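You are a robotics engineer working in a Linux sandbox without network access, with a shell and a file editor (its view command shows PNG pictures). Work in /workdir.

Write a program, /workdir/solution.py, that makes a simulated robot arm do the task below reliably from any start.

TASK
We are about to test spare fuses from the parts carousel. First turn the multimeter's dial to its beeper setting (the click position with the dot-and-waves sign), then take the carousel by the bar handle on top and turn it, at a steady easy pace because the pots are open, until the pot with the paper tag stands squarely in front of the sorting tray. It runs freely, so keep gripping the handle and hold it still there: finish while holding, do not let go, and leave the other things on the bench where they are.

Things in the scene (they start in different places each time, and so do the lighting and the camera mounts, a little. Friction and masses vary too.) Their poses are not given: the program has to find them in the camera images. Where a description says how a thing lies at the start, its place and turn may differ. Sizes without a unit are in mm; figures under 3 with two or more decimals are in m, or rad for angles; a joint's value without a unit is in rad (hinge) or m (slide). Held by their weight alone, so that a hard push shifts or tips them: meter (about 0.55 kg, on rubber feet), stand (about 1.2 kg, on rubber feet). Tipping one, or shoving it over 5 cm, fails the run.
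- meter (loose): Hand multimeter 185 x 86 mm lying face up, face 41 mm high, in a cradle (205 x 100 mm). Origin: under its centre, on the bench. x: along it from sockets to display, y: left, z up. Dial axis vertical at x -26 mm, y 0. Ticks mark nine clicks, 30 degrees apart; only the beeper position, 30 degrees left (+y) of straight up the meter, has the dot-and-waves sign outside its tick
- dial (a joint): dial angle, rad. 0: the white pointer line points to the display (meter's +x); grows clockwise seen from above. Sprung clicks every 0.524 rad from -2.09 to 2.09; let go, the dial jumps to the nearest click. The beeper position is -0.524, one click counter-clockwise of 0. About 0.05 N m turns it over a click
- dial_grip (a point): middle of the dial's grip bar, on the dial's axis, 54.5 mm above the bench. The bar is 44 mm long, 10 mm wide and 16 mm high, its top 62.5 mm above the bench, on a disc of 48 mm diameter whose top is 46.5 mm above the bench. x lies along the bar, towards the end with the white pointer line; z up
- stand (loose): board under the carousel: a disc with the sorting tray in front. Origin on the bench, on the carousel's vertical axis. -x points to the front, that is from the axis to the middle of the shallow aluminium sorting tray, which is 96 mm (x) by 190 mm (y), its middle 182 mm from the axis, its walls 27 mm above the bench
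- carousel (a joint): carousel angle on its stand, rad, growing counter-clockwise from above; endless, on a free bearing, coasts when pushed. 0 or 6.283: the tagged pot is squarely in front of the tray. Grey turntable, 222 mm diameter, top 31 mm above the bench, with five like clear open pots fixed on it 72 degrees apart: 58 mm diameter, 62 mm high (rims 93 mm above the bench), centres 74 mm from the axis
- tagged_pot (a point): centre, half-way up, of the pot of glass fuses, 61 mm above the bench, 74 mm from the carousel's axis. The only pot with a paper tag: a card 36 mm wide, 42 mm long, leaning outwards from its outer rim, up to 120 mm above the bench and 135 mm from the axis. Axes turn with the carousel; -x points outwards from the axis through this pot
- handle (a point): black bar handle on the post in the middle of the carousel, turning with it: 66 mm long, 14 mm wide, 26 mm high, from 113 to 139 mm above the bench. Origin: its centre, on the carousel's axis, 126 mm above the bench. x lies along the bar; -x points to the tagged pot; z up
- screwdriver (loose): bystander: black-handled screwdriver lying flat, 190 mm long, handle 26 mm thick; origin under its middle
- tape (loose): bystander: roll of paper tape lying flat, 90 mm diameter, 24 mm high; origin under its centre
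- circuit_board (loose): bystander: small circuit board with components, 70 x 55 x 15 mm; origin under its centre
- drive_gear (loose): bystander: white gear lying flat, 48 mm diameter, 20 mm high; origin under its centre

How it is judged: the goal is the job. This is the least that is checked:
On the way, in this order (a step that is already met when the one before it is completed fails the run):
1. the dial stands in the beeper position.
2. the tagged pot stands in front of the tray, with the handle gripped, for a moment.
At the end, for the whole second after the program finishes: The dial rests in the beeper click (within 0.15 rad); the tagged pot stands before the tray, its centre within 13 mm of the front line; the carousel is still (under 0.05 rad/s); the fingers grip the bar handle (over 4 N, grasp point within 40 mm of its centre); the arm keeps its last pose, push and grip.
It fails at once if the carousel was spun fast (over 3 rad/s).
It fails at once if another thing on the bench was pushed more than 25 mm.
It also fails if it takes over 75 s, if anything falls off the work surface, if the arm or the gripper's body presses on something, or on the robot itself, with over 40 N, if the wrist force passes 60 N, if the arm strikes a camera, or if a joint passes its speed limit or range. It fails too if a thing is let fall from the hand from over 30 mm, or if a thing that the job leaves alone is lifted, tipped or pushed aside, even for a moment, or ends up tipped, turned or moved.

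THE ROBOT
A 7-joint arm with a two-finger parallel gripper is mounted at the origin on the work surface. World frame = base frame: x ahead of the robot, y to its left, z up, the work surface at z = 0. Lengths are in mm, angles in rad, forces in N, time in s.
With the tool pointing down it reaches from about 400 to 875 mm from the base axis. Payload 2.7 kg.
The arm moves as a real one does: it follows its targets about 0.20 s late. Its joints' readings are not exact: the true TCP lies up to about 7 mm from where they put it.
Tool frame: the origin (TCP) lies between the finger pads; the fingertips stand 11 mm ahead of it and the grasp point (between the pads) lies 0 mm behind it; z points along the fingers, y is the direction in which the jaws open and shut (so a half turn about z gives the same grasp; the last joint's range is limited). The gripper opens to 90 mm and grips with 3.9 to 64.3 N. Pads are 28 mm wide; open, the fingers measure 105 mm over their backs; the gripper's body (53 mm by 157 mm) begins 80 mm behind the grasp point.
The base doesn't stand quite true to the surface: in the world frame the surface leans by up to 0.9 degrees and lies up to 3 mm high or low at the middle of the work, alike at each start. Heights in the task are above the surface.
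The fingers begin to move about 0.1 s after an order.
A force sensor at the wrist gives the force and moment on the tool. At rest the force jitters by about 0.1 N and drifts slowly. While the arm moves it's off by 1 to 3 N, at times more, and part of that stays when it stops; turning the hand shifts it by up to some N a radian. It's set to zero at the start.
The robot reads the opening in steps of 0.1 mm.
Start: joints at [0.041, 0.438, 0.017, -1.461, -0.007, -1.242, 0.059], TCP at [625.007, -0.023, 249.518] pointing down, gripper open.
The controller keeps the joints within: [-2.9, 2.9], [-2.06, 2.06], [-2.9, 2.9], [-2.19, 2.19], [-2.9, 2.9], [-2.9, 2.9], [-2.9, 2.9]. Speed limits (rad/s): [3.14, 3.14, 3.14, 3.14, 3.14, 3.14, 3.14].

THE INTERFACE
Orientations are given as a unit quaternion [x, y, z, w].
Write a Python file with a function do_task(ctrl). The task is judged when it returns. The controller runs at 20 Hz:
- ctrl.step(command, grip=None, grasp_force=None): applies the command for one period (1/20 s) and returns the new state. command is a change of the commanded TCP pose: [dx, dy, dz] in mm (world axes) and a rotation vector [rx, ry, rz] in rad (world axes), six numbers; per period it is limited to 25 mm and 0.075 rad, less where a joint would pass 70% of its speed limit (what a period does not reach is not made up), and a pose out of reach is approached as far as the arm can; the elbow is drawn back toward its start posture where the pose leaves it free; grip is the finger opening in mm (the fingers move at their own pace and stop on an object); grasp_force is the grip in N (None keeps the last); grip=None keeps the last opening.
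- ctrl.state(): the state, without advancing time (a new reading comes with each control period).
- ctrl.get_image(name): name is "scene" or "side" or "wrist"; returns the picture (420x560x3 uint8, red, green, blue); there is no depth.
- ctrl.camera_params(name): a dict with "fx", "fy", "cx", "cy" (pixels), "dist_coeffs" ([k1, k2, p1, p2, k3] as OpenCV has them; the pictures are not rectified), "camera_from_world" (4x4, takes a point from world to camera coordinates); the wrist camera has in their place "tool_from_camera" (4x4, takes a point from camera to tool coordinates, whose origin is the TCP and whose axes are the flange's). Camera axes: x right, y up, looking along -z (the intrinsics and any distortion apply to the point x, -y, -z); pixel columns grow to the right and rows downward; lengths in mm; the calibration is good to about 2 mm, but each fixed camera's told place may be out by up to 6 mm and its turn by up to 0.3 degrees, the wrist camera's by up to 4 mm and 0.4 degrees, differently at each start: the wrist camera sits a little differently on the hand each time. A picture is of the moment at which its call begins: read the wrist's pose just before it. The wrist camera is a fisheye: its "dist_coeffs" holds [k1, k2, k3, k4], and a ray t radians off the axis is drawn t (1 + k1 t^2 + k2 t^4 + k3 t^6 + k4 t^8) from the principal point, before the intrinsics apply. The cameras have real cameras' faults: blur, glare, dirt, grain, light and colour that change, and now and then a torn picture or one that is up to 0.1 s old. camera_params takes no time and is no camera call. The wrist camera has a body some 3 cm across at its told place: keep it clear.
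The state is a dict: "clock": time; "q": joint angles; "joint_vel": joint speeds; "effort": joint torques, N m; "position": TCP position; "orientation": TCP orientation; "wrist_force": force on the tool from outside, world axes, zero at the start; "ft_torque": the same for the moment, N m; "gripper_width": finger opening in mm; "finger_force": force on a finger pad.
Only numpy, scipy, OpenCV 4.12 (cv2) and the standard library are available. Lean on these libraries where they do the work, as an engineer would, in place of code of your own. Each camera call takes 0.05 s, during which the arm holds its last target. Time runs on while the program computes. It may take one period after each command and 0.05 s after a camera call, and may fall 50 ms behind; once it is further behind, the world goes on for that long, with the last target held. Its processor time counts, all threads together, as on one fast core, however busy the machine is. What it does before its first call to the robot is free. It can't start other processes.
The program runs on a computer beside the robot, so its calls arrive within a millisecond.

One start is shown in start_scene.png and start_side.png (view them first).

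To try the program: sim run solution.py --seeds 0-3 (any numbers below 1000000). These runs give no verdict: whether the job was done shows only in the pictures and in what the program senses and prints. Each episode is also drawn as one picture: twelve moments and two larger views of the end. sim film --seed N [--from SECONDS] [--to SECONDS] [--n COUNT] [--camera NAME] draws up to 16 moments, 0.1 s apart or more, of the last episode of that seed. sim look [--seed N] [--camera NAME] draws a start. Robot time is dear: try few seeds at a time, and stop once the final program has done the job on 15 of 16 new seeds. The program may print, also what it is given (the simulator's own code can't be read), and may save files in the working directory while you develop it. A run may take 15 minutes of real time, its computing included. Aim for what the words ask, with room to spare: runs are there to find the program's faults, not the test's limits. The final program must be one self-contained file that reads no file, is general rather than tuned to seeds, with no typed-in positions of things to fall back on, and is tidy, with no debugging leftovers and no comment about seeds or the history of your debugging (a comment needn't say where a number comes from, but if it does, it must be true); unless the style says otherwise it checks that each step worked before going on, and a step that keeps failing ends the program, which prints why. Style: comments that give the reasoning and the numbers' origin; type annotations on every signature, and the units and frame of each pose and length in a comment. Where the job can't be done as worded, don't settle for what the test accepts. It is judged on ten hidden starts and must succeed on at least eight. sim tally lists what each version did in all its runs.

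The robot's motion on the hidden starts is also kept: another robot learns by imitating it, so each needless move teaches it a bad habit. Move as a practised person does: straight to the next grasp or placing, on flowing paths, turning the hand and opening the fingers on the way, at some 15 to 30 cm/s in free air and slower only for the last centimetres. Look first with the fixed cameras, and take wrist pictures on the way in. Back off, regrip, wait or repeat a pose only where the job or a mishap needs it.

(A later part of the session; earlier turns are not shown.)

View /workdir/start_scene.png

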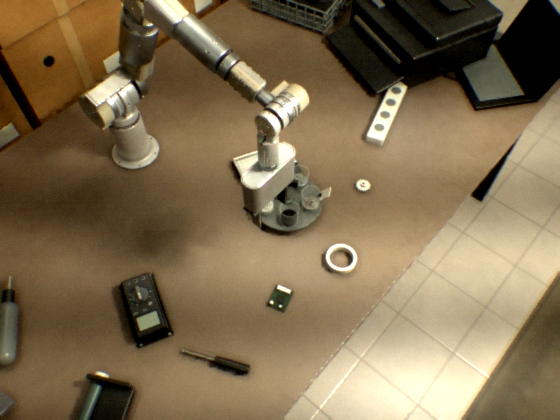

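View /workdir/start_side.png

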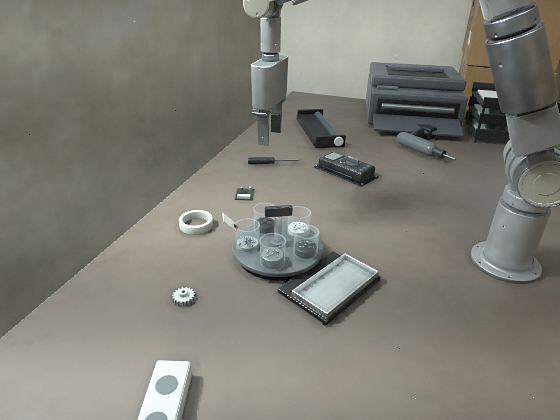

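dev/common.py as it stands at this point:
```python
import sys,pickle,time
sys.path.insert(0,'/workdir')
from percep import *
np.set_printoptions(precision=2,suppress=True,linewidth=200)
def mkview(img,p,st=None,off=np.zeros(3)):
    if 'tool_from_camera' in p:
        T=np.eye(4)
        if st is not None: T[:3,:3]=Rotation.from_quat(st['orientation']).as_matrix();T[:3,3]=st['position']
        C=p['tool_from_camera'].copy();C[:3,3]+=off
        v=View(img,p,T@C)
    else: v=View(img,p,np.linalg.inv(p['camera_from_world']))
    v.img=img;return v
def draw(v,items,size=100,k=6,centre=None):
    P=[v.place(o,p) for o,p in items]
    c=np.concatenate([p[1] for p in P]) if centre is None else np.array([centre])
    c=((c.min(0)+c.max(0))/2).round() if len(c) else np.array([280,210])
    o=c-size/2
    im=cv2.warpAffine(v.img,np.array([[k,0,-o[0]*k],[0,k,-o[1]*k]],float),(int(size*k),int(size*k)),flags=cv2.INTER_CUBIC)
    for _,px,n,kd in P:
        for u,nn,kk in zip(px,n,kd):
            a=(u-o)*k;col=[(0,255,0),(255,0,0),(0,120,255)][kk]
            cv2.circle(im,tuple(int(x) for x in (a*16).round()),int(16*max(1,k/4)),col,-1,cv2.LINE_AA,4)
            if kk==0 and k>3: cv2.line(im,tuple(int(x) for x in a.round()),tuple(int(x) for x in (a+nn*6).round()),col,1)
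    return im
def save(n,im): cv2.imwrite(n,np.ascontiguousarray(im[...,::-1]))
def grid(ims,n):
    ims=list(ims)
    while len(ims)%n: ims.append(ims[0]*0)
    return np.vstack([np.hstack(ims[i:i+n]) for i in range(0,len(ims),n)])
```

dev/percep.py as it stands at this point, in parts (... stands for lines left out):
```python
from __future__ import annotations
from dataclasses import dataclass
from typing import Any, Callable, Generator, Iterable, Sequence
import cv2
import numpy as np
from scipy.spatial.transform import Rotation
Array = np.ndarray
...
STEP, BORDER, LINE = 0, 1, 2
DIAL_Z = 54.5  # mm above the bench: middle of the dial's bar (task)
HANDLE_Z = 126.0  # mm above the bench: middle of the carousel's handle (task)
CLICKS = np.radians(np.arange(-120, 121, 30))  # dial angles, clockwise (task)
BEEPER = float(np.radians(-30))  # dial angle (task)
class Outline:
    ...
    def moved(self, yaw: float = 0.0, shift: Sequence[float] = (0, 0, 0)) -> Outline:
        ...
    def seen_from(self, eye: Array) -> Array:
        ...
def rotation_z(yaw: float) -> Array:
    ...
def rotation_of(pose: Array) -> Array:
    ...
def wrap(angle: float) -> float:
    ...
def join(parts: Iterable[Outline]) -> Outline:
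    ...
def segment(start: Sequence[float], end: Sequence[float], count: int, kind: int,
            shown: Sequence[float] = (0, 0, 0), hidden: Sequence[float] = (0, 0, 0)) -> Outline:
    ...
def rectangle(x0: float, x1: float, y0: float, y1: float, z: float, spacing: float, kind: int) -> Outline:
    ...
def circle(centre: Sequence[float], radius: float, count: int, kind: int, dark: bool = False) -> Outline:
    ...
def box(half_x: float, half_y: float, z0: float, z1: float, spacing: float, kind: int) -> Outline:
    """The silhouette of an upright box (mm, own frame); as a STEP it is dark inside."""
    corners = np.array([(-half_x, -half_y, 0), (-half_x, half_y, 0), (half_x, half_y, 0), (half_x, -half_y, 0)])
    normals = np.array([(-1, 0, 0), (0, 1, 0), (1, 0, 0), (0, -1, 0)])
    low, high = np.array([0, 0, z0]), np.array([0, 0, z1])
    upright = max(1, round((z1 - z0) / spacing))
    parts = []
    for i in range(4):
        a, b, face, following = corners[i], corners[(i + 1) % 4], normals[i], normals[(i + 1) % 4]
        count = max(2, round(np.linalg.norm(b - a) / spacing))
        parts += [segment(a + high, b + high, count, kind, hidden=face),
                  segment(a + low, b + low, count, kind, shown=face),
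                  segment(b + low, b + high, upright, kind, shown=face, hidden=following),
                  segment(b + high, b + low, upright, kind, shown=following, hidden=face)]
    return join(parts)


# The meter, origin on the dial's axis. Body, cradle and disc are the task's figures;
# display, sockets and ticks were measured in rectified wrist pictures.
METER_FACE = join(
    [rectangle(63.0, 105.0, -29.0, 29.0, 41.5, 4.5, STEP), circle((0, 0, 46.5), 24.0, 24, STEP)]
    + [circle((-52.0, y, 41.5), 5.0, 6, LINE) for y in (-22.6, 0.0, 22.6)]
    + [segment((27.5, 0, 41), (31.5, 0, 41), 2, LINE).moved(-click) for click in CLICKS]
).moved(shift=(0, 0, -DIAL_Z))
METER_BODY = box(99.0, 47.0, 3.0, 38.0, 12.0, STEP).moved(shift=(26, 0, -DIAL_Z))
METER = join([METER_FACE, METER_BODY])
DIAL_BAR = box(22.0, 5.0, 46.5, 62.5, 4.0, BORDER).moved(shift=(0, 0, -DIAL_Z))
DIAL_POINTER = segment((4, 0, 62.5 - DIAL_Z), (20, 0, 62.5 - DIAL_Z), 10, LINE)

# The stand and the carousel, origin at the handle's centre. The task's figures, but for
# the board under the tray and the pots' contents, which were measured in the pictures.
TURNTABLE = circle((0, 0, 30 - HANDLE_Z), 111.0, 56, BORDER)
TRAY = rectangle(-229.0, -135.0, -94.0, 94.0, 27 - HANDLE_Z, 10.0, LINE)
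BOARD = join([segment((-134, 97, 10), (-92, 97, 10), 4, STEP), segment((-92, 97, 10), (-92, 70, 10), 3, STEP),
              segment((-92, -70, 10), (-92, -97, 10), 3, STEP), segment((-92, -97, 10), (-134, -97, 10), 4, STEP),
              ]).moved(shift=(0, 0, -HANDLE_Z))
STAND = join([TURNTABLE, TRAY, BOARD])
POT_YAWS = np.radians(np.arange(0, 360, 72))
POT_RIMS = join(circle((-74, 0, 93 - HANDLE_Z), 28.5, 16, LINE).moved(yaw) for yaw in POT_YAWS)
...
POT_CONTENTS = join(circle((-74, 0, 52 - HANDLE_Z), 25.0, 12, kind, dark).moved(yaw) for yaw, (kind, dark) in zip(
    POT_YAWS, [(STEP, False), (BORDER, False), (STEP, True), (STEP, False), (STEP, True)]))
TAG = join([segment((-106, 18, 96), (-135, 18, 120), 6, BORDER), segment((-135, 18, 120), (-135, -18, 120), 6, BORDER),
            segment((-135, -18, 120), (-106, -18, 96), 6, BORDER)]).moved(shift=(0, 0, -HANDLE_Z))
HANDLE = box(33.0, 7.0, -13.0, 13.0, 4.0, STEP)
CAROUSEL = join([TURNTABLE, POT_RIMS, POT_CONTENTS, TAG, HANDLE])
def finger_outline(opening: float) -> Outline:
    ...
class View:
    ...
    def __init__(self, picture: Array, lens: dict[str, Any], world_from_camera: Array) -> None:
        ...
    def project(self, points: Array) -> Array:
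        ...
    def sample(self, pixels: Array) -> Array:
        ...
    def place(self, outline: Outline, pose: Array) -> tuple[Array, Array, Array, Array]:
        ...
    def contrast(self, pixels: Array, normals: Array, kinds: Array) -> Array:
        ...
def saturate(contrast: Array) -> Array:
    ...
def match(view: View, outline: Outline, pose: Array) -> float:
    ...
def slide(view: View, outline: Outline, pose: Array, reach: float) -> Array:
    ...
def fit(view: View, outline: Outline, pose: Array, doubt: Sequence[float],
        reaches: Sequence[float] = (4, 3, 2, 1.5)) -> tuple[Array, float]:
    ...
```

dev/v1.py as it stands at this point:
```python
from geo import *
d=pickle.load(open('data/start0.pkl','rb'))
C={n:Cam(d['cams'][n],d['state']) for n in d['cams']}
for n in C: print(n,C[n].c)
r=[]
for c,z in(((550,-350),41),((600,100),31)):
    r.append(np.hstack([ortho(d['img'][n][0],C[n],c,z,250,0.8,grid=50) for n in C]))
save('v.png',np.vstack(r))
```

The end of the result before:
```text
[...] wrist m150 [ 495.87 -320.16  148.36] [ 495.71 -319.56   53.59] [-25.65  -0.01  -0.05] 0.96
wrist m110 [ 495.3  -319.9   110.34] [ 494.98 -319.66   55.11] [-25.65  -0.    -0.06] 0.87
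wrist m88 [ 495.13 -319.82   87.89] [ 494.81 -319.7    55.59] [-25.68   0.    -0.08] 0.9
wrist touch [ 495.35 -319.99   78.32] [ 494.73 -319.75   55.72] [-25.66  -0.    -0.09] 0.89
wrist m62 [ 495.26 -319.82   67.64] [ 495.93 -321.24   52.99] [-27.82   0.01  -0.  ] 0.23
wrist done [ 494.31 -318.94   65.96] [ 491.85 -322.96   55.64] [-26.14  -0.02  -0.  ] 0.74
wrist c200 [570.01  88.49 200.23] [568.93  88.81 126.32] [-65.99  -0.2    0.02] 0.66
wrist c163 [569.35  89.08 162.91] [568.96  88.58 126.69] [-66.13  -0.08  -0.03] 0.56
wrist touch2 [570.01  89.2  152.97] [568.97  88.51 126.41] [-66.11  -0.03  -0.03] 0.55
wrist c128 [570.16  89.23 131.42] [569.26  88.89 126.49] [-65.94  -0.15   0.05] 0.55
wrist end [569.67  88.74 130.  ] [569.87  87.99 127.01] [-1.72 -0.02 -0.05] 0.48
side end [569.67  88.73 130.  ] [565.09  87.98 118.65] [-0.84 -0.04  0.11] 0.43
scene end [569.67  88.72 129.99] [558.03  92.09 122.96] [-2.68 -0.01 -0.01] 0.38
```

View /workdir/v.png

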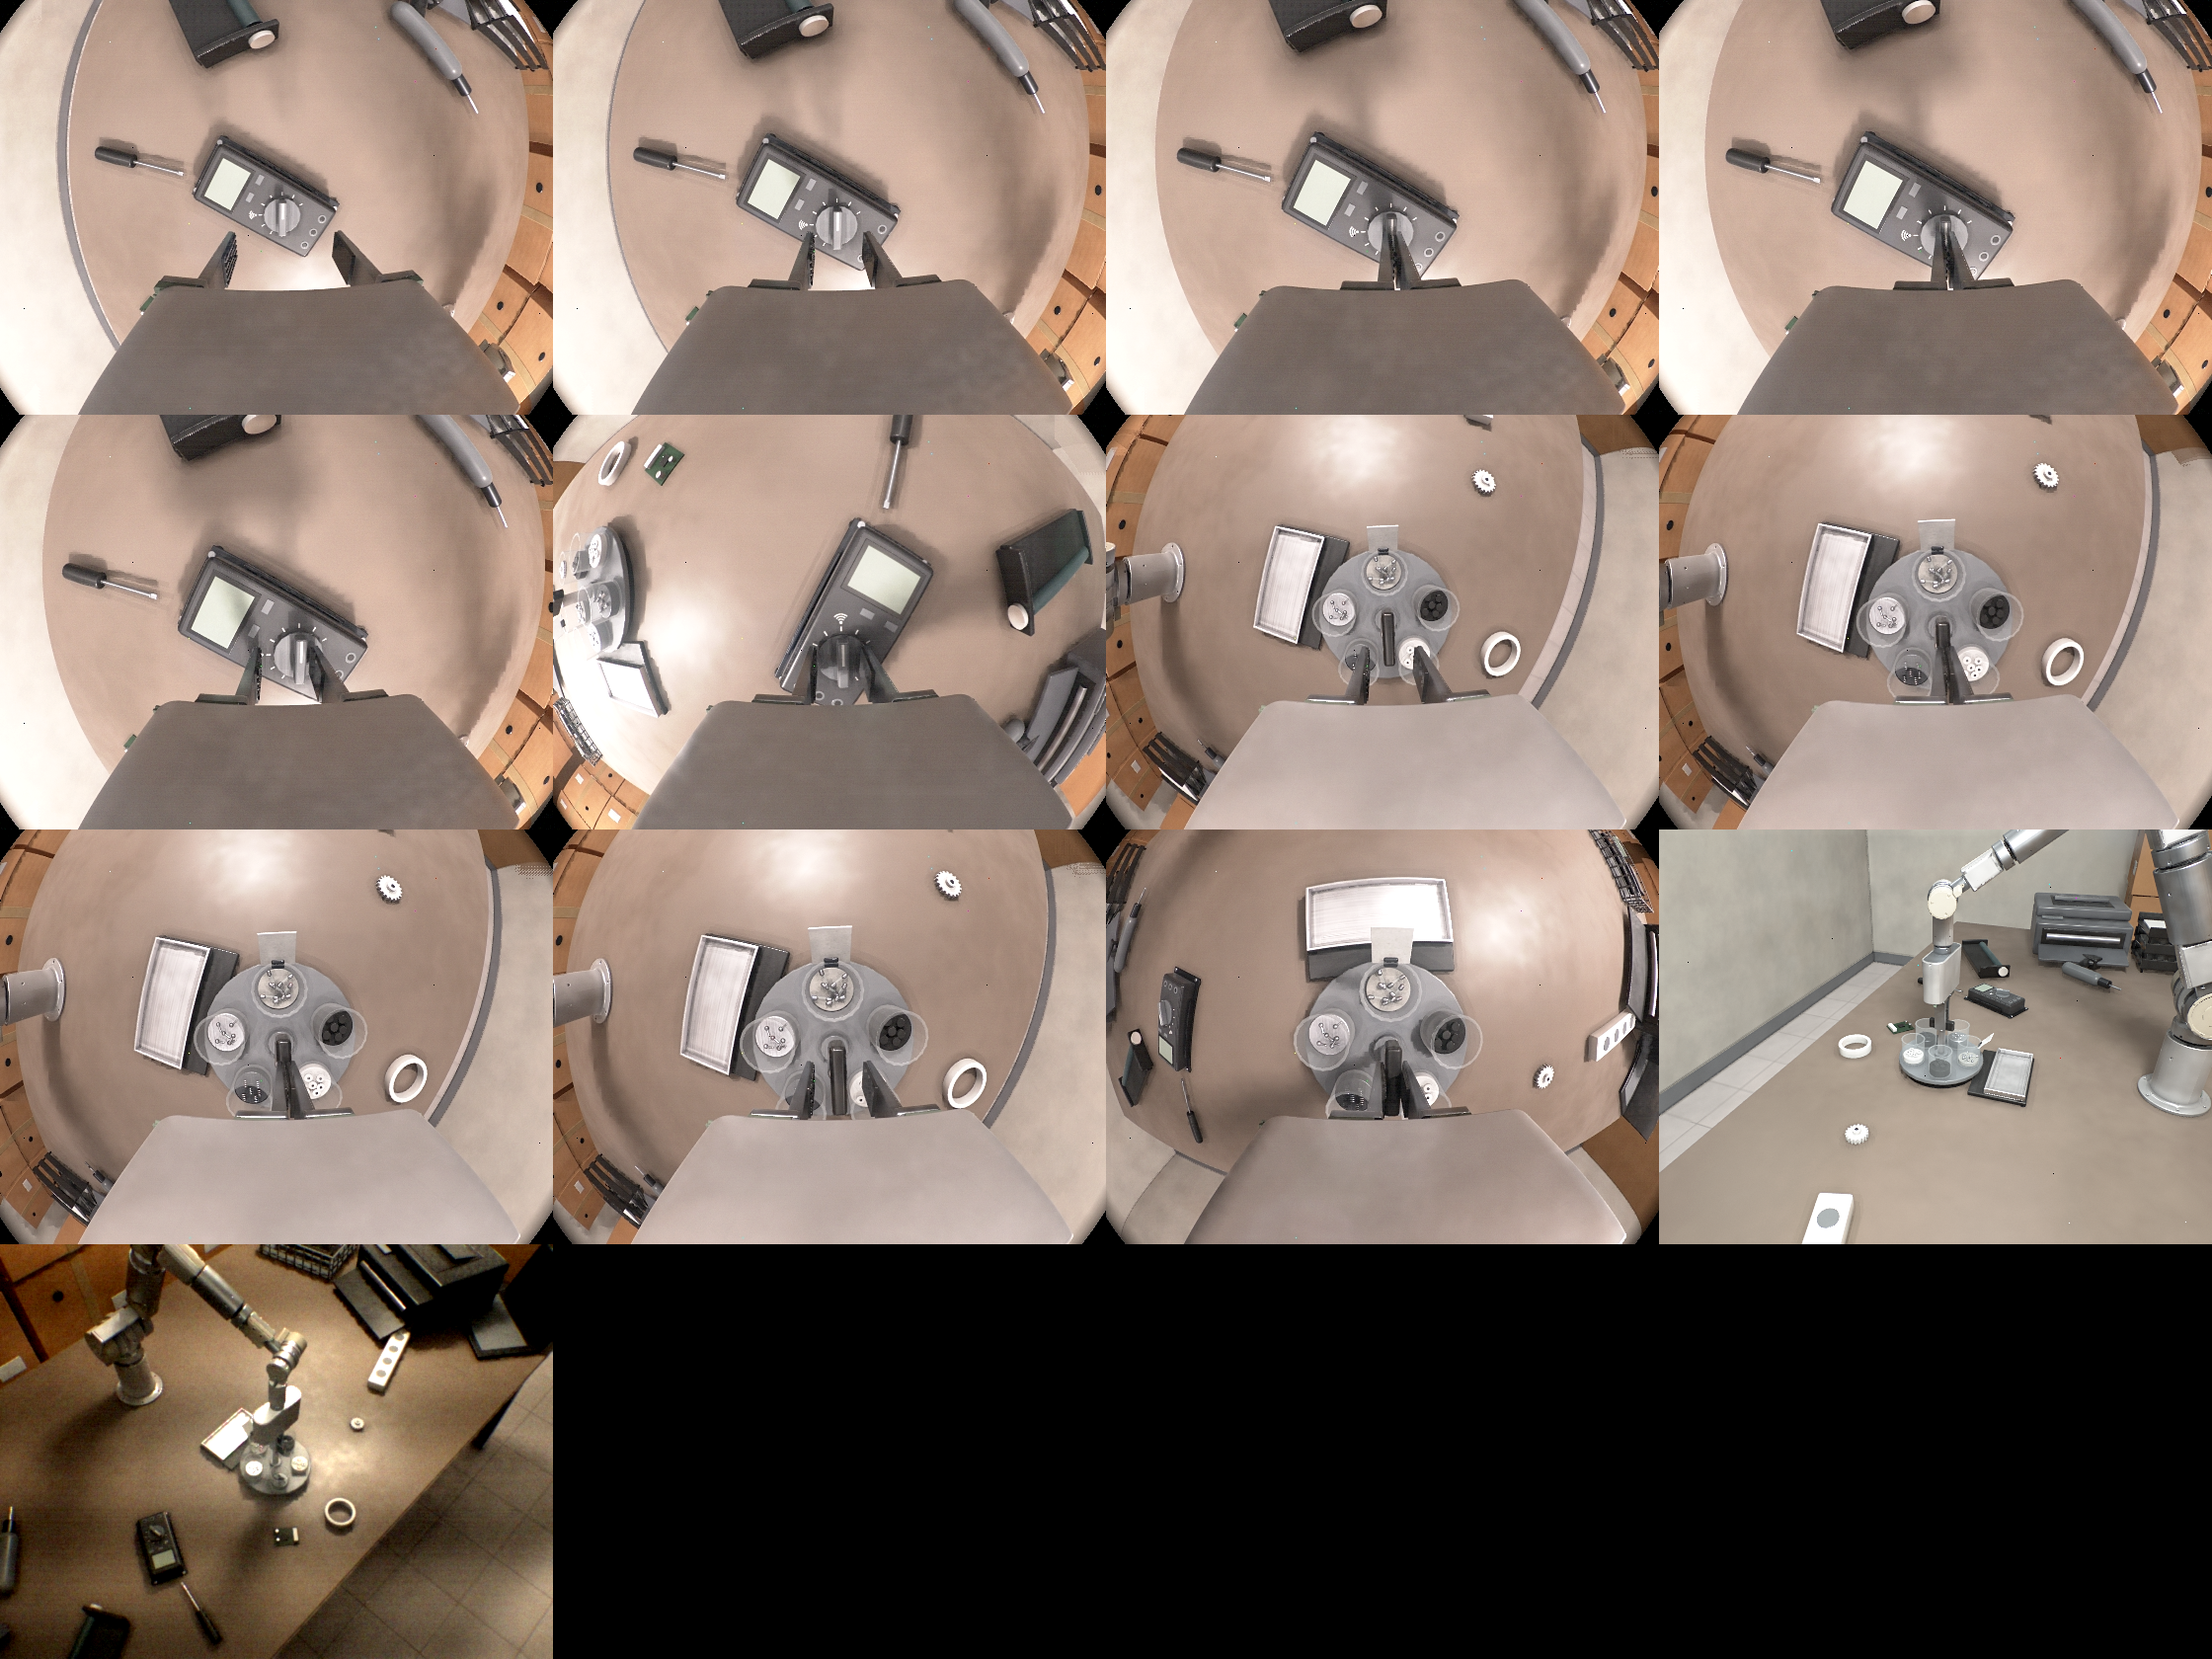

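```bash
cd /workdir; python3 - <<'E'
s=open('dev/percep.py').read()
s=s.replace("rectangle(63.0, 105.0, -29.0, 29.0, 41.5, 4.5, STEP)","rectangle(62.4, 104.0, -28.7, 28.7, 41.5, 4.5, STEP)").replace("circle((-52.0, y, 41.5), 5.0, 6, LINE) for y in (-22.6, 0.0, 22.6)","circle((-51.5, y, 41.5), 5.0, 6, LINE) for y in (-22.4, 0.0, 22.4)")
s=s.replace("box(99.0, 47.0, 3.0, 38.0, 12.0, STEP)","box(95.0, 45.0, 0.0, 36.0, 12.0, STEP)")
s+='''

def search(view: View, outline: Outline, height: float, level: float, turns: int) -> tuple[Array, float]:
    """Find a thing anywhere within reach, at any yaw, in a fixed camera's picture.

    height: mm of the thing's origin above the bench. level: mm above the bench of most of its edges.
    The picture is redrawn as seen from above at that level and its edge directions are correlated
    with the outline's; the best few peaks are then fitted. Returns the best pose and its match.
    """
    cell = 5.0  # mm
    half = int(np.linalg.norm(outline.points[:, :2], axis=1).max() / cell) + 12  # cells, with room for parallax
    (x0, x1), (y0, y1) = REACH_X, REACH_Y
    xs = np.arange(x0 - half * cell, x1 + half * cell, cell)
    ys = np.arange(y0 - half * cell, y1 + half * cell, cell)
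    plan = view.sample(view.project(np.stack(np.meshgrid(xs, ys, [level]), -1)[:, :, 0]))
    slope = (cv2.Sobel(plan, cv2.CV_32F, 1, 0) + 1j * cv2.Sobel(plan, cv2.CV_32F, 0, 1)) / 4
    signed = slope.mean(2)
    signed /= np.abs(signed) + 0.12
    unsigned = np.square(slope).mean(2)  # doubling the angle makes opposite slopes alike
    unsigned /= np.abs(unsigned) + 0.12 ** 2
    field = cv2.GaussianBlur(np.dstack([signed.real, signed.imag, unsigned.real, unsigned.imag]), (0, 0), 0.8)

    # Edges off that level appear shifted along the line of sight, taken to the middle of the reach.
    sight = view.eye - ((x0 + x1) / 2, (y0 + y1) / 2, level)
    peaks = []
    for yaw in np.arange(turns) * 2 * np.pi / turns:
        turned = outline.moved(yaw, (0, 0, height - level))
        seen = turned.seen_from(sight)
        points, tangents = (v[seen, :2] - v[seen, 2:] * sight[:2] / sight[2] for v in (turned.points, turned.tangents))
        left = np.exp(1j * (np.arctan2(tangents[:, 1], tangents[:, 0]) + np.pi / 2))
        step = turned.kinds[seen] == STEP
        signed, unsigned = left * step, left ** 2 * ~step
        columns, rows = np.clip(np.rint(points / cell).astype(int) + half, 0, 2 * half).T
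        pattern = np.zeros((2 * half + 1, 2 * half + 1, 4), np.float32)
        np.add.at(pattern, (rows, columns), np.stack([signed.real, signed.imag, unsigned.real, unsigned.imag], 1))
        _, score, _, (column, row) = cv2.minMaxLoc(cv2.matchTemplate(field, pattern, cv2.TM_CCORR))
        peaks.append((score / seen.sum(), np.array([xs[column + half], ys[row + half], height, yaw, 0, 0])))
    peaks.sort(key=lambda peak: -peak[0])
    poses = [fit(view, outline, slide(view, outline, pose, 10), FIXED_CAMERA_DOUBT)[0] for _, pose in peaks[:5]]
    return max(((pose, match(view, outline, pose)) for pose in poses), key=lambda found: found[1])


REACH_X = (300.0, 900.0)
REACH_Y = (-600.0, 600.0)
FIXED_CAMERA_DOUBT = (30.0, 30.0, 1.0, 0.3, 0.003, 0.003)
'''
open('dev/percep.py','w').write(s)
E
cat > dev/t2.py <<'E'
from common import *
cv2.setNumThreads(1)
d=pickle.load(open('data/start0.pkl','rb'))
A=[];B=[]
for sd in range(100,140):
    V={n:mkview(cv2.imread(f'looks/{n}_{sd}.png')[...,::-1].copy(),d['cams'][n]) for n in('scene','side')}
    t0=time.time();p,m=search(V['scene'],METER,DIAL_Z,41,36);t1=time.time()
    p2,m2=search(V['side'],METER,DIAL_Z,41,36);t2=time.time()
    q,n=search(V['side'],STAND,HANDLE_Z,27,48);t3=time.time()
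    print(sd,p[:2].round(),np.degrees(wrap(p[3])).round(),'%.2f'%m,'| side',p2[:2].round(),np.degrees(wrap(p2[3])).round(),'%.2f'%m2,'|',q[:2].round(),np.degrees(wrap(q[3])).round(),'%.2f'%n,'t %.2f %.2f'%(t1-t0,t3-t2))
    A.append(draw(V['scene'],[(METER,p)],100,2.5));B.append(draw(V['side'],[(STAND,q)],200,1.25))
save('v.png',grid(A,8));save('v2.png',grid(B,8))
E
python3 dev/t2.py
```

View /workdir/v.png

View /workdir/v2.png

```text
100 [ 440. -125.] -7.0 0.32 | side [418. -78.] -2.0 0.31 | [600. 111.] -7.0 0.14 t 1.57 2.59
101 [ 446. -153.] 33.0 0.53 | side [562. -19.] -135.0 0.25 | [519. 168.] 12.0 0.14 t 1.57 2.61
102 [ 497. -277.] 11.0 0.64 | side [ 655. -616.] -55.0 0.18 | [578.  17.] 36.0 0.16 t 1.59 2.61
103 [ 363. -394.] 8.0 0.32 | side [ 379. -392.] 15.0 0.37 | [492.  92.] 15.0 0.18 t 1.62 2.70
104 [ 353. -174.] -5.0 0.56 | side [ 834. -486.] 112.0 0.18 | [604.  45.] -5.0 0.11 t 1.65 2.64
105 [ 484. -302.] 21.0 0.56 | side [ 518. -344.] 25.0 0.34 | [583. 106.] -14.0 0.18 t 1.60 2.63
106 [ 528. -215.] -8.0 0.51 | side [ 532. -208.] -10.0 0.42 | [568. 294.] -17.0 0.24 t 1.62 2.64
107 [ 431. -250.] 17.0 0.42 | side [ 458. -234.] 20.0 0.34 | [520.  86.] -18.0 0.25 t 1.58 2.61
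108 [ 337. -272.] -7.0 0.59 | side [ 364. -303.] -6.0 0.45 | [506.  99.] 14.0 0.22 t 1.57 2.60
109 [ 323. -306.] -24.0 0.55 | side [ 432. -348.] 161.0 0.21 | [595. 305.] 35.0 0.21 t 1.57 2.59
110 [ 520. -250.] 32.0 0.62 | side [ 518. -252.] 30.0 0.29 | [650. 193.] -9.0 0.19 t 1.56 2.63
111 [ 520. -263.] -28.0 0.31 | side [ 527. -237.] -19.0 0.32 | [587. 172.] -8.0 0.32 t 1.60 2.61
112 [ 435. -193.] -15.0 0.44 | side [ 466. -230.] -18.0 0.38 | [636. 215.] 15.0 0.29 t 1.59 2.61
113 [ 398. -177.] 14.0 0.46 | side [ 389. -201.] 18.0 0.32 | [513. 222.] -29.0 0.19 t 1.58 2.58
114 [ 464. -313.] -12.0 0.54 | side [ 498. -329.] -11.0 0.36 | [637. 284.] 18.0 0.19 t 1.59 2.58
115 [ 406. -222.] 3.0 0.57 | side [ 401. -295.] 4.0 0.37 | [598. 243.] 30.0 0.17 t 1.59 2.60
116 [ 481. -159.] 27.0 0.45 | side [ 503. -154.] 30.0 0.29 | [569.  95.] -9.0 0.24 t 1.60 2.64
117 [ 418. -193.] 5.0 0.66 | side [ 446. -146.] 9.0 0.29 | [444. 281.] -16.0 0.26 t 1.57 2.61
118 [ 541. -217.] -9.0 0.36 | side [ 579. -250.] -8.0 0.42 | [615. 169.] -2.0 0.20 t 1.60 2.60
119 [ 310. -331.] -27.0 0.25 | side [ 418. -363.] 176.0 0.15 | [548. 251.] 30.0 0.11 t 1.58 2.60
120 [ 340. -224.] 15.0 0.54 | side [ 378. -271.] 17.0 0.33 | [527.  44.] 14.0 0.15 t 1.59 2.61
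121 [ 552. -124.] 32.0 0.57 | side [ 556. -123.] 40.0 0.33 | [489. 273.] 22.0 0.22 t 1.58 2.61
122 [ 349. -346.] -32.0 0.55 | side [ 371. -340.] -30.0 0.36 | [506. 127.] -18.0 0.22 t 1.57 2.61
123 [ 589. -278.] -6.0 0.44 | side [ 611. -323.] -6.0 0.31 | [642. 177.] 21.0 0.23 t 1.58 2.62
124 [ 385. -198.] -25.0 0.46 | side [ 431. -208.] 173.0 0.19 | [573. 212.] -164.0 0.15 t 1.59 2.60
125 [ 578. -204.] -5.0 0.48 | side [ 598. -238.] -5.0 0.37 | [665. 187.] -8.0 0.19 t 1.59 2.61
126 [ 395. -285.] 19.0 0.57 | side [ 433. -296.] 18.0 0.31 | [506.  86.] 1.0 0.21 t 1.60 2.61
127 [ 530. -349.] 6.0 0.62 | side [ 502. -342.] 7.0 0.40 | [601. 138.] -5.0 0.17 t 1.60 2.63
128 [ 377. -279.] -28.0 0.28 | side [ 469. -377.] 151.0 0.22 | [601. 152.] 14.0 0.22 t 1.59 2.60
129 [ 544. -317.] -12.0 0.46 | side [ 551. -306.] -16.0 0.33 | [626.  96.] -11.0 0.22 t 1.60 2.63
130 [ 471. -305.] -14.0 0.42 | side [ 505. -306.] -6.0 0.32 | [591. 228.] -19.0 0.19 t 1.59 2.61
131 [ 591. -291.] -4.0 0.51 | side [ 574. -255.] -1.0 0.28 | [506. 191.] 2.0 0.25 t 1.57 2.60
132 [ 427. -186.] 24.0 0.59 | side [ 487. -167.] 30.0 0.43 | [439. -20.] 120.0 0.16 t 1.61 2.74
133 [ 374. -261.] 18.0 0.50 | side [ 405. -340.] 20.0 0.41 | [485. 220.] 22.0 0.30 t 1.64 4.76
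134 [ 487. -355.] -19.0 0.46 | side [ 578. -410.] 165.0 0.24 | [553. 101.] -6.0 0.25 t 1.87 2.80
135 [ 369. -243.] 0.0 0.45 | side [ 362. -234.] -0.0 0.39 | [506. 234.] -25.0 0.24 t 1.66 2.76
136 [ 394. -291.] -6.0 0.33 | side [ 426. -369.] 0.0 0.38 | [580. 238.] -18.0 0.19 t 1.66 2.77
137 [ 498. -303.] 13.0 0.65 | side [ 525. -285.] 13.0 0.30 | [631.  82.] -23.0 0.18 t 1.64 2.72
138 [ 404. -231.] 23.0 0.58 | side [ 440. -223.] 26.0 0.40 | [512. 151.] -21.0 0.15 t 1.67 2.79
139 [ 548. -165.] 35.0 0.57 | side [ 601. -231.] 40.0 0.33 | [563. 167.] -10.0 0.17 t 1.70 2.74
```

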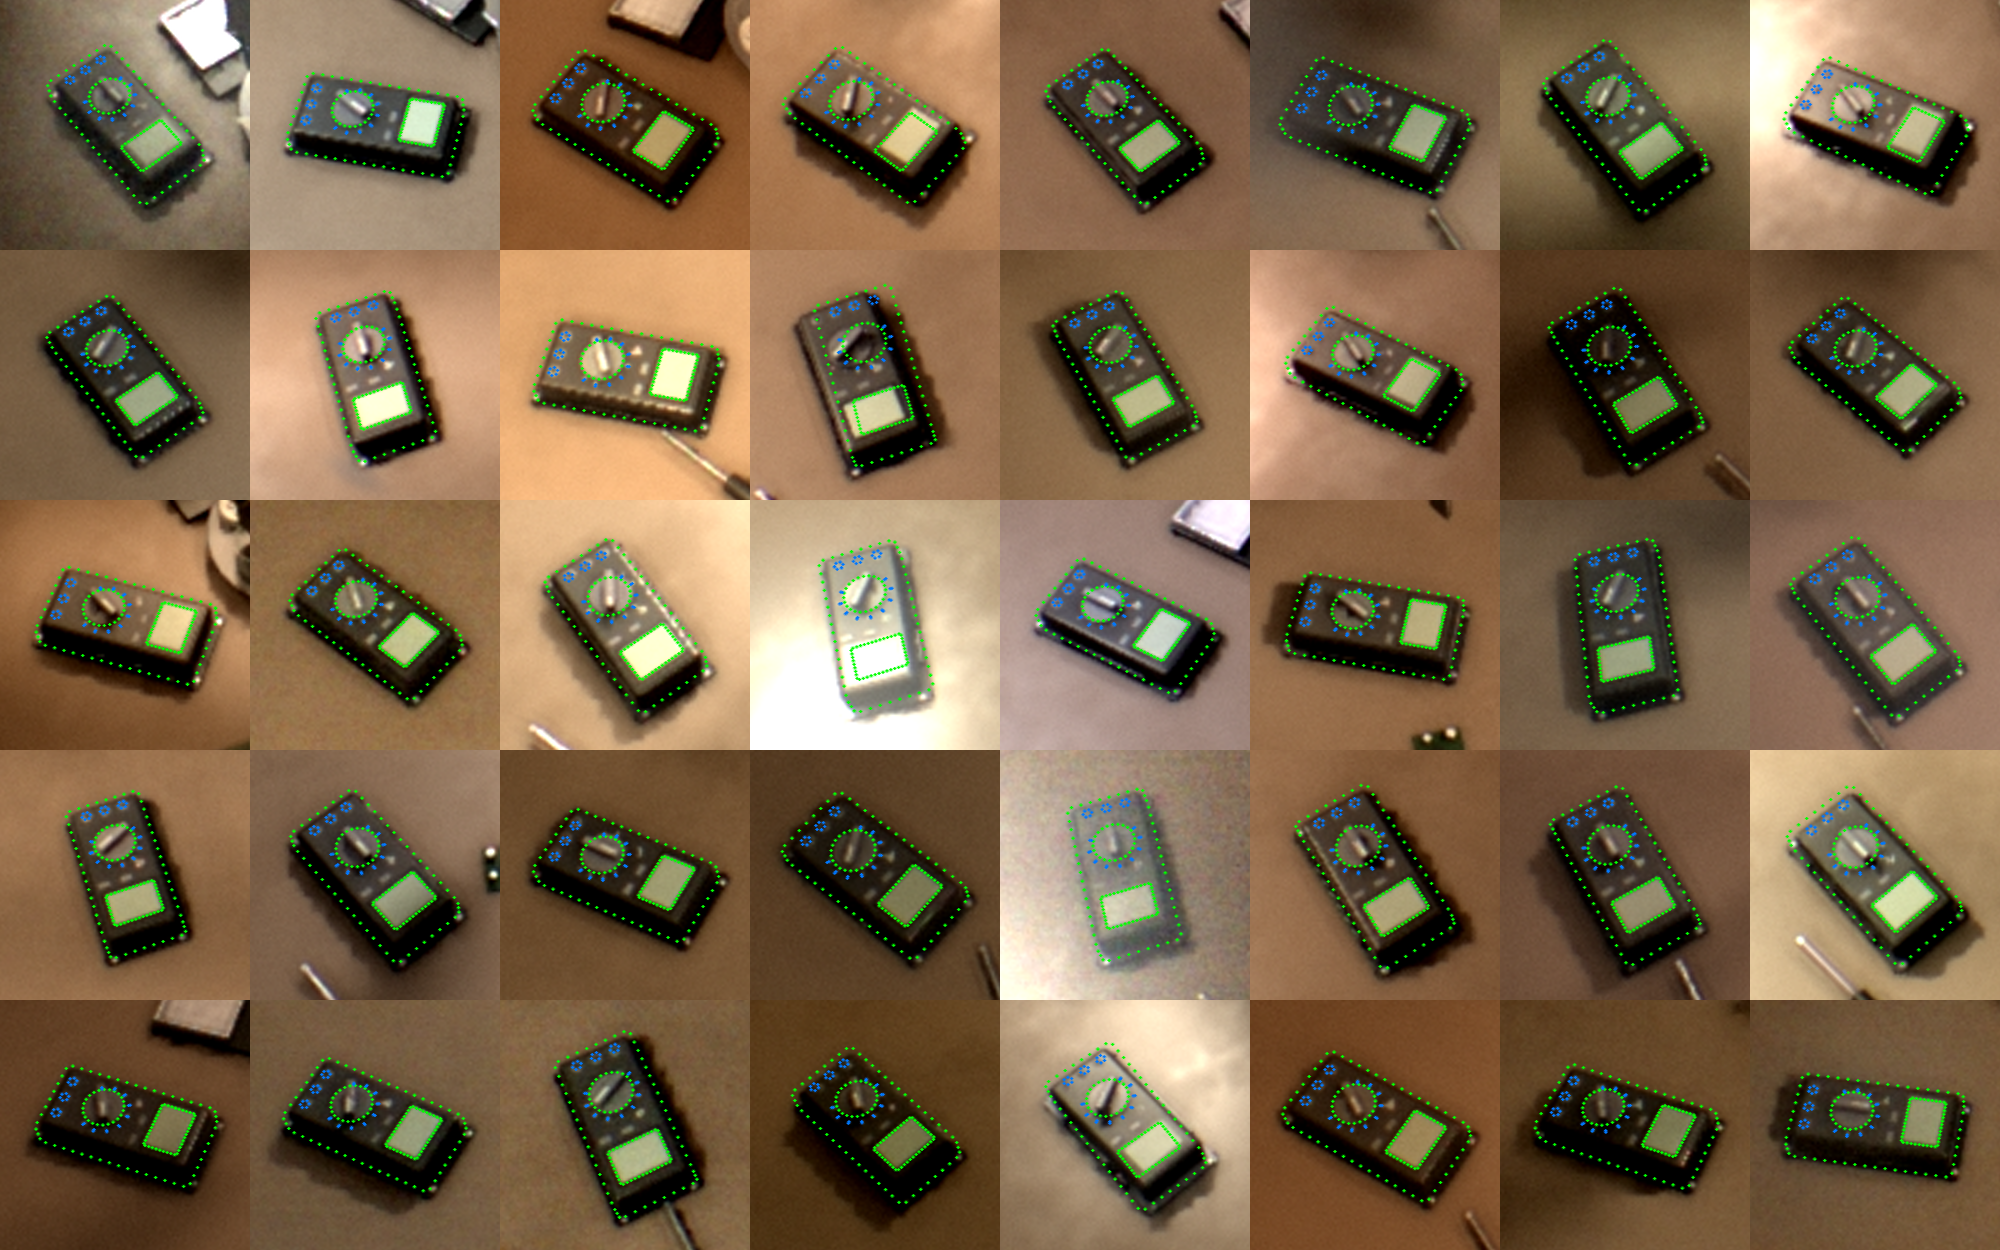

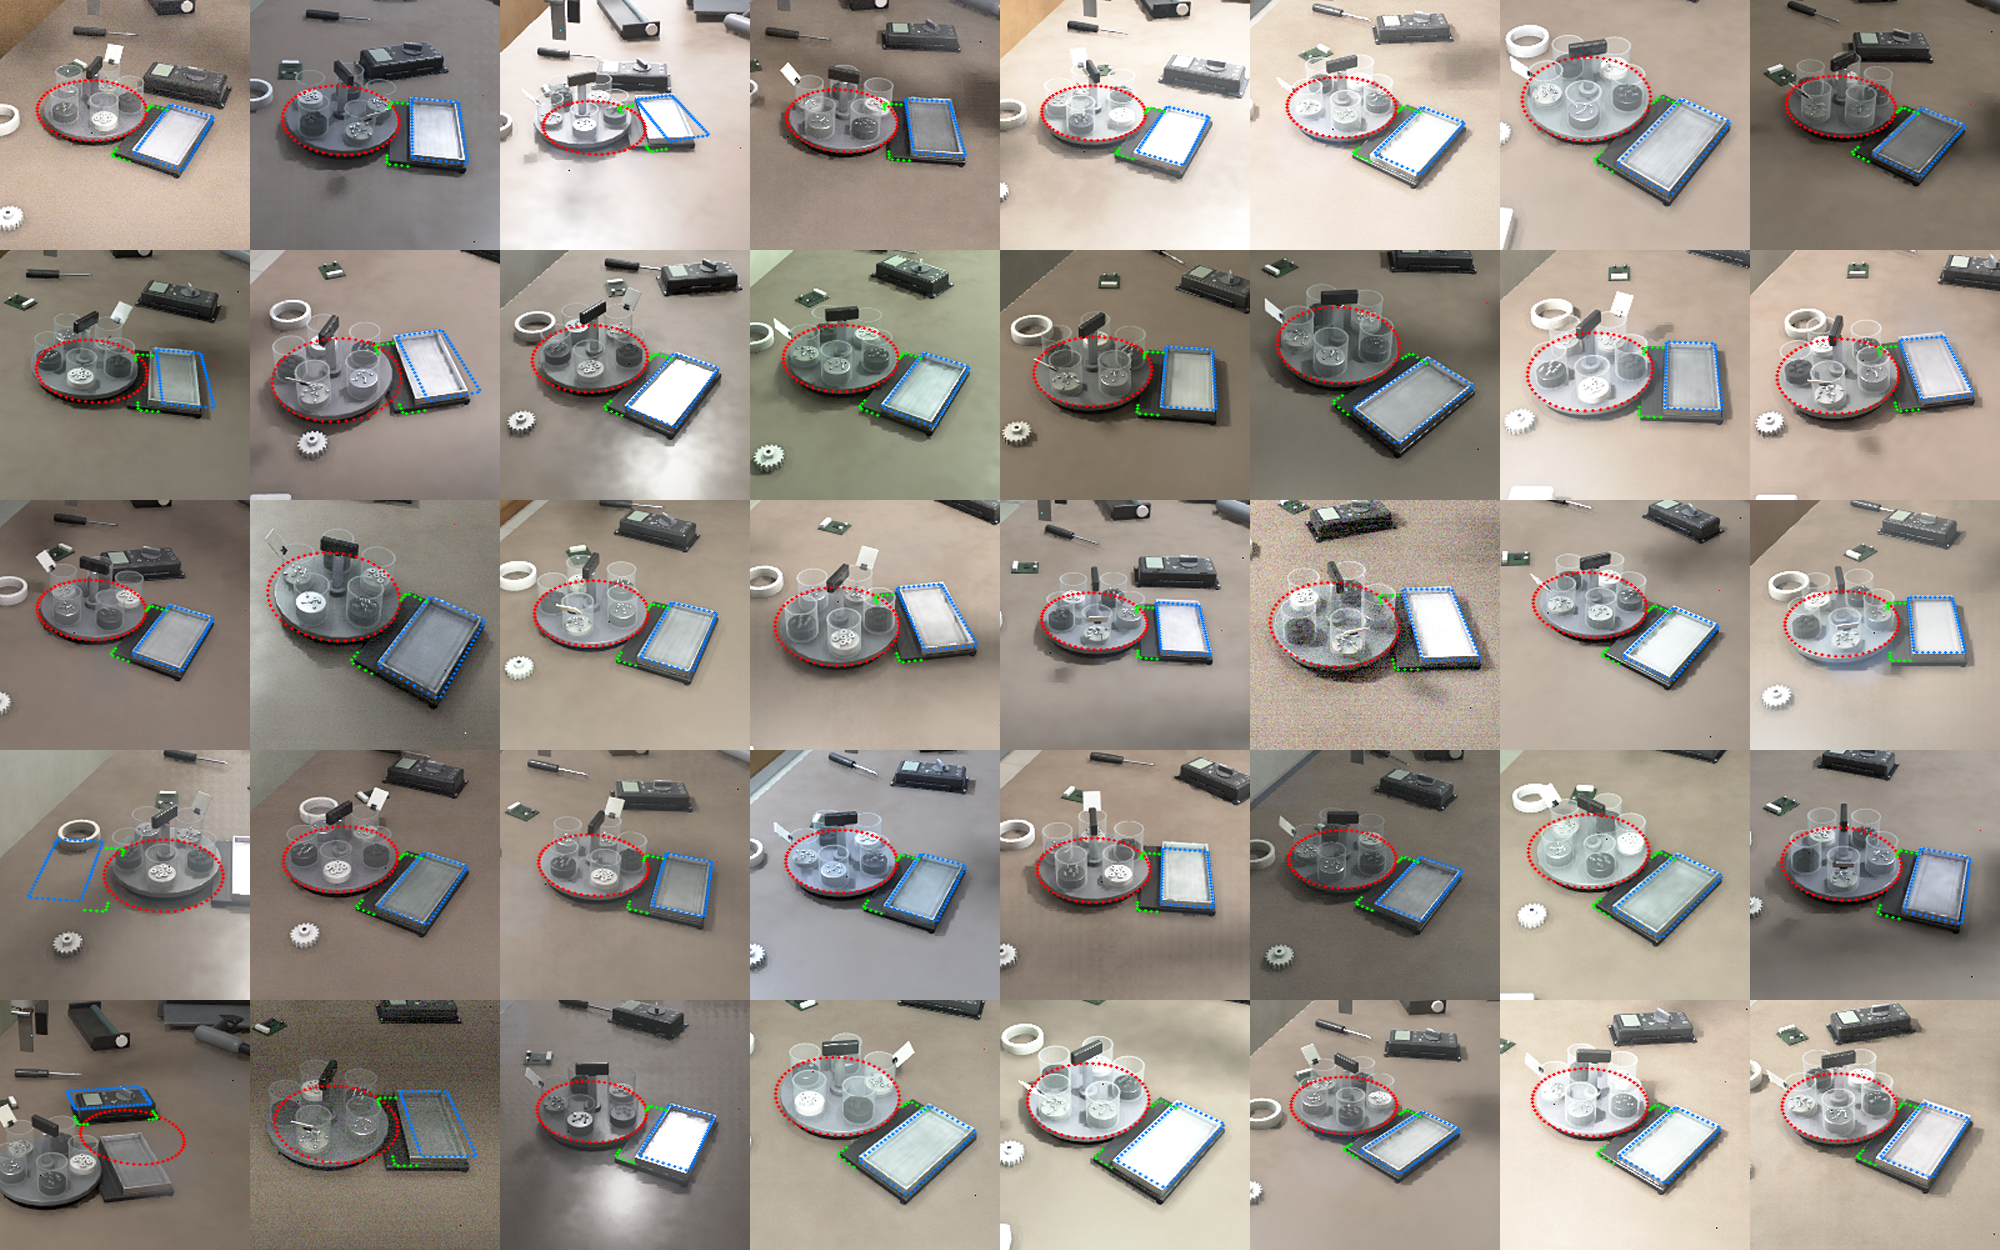

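```bash
cd /workdir; cat > dev/v5.py <<'E'
from common import *
d=pickle.load(open('data/touch.pkl','rb'));S={(s[0],s[1]):s for s in d['shots']}
d0=pickle.load(open('data/survey.pkl','rb'));S0={(s[0],s[1]):s for s in d0['shots']}
off=np.array([3.2,-1.6,0.])
def orth(v,pose,z):
    X,Y=np.meshgrid(np.arange(-260,140,.45),np.arange(140,-140,-.45))
    P=np.stack([X,Y,X*0+z-126],-1)@rotation_of(pose).T+pose[:3]
    uv=v.project(P).astype(np.float32);o=cv2.remap(v.img,uv,None,cv2.INTER_CUBIC)
    m=(np.abs((X+10)%20-10)<.23)|(np.abs((Y+10)%20-10)<.23);o[m]=o[m]//2+np.array([0,90,0],np.uint8);return o
R=[]
for s in(S['wrist','end'],S['wrist','c200'],S0['side','clear']):
    v=mkview(s[3],d['cams'][s[0]],s[2],off)
    p,_=fit(v,CAROUSEL,np.array([569,89,129,-.03 if s[1]=='end' else -1.15,0,0]) if s[0]=='wrist' else np.array([562,97,123,-1.16,0,0]),(20,20,8,.2,.005,.005));print(p)
    p[3]=np.radians(1.9)
    R+= [orth(v,p,27),orth(v,p,12)]
save('v.png',grid(R,2))
E
python3 dev/v5.py
```

View /workdir/v.png

```text
[570.09  87.98 129.52  -0.03  -0.    -0.  ]
[569.    88.63 128.81  -1.15  -0.     0.  ]
[562.6   95.61 122.18  -1.16  -0.     0.  ]
```

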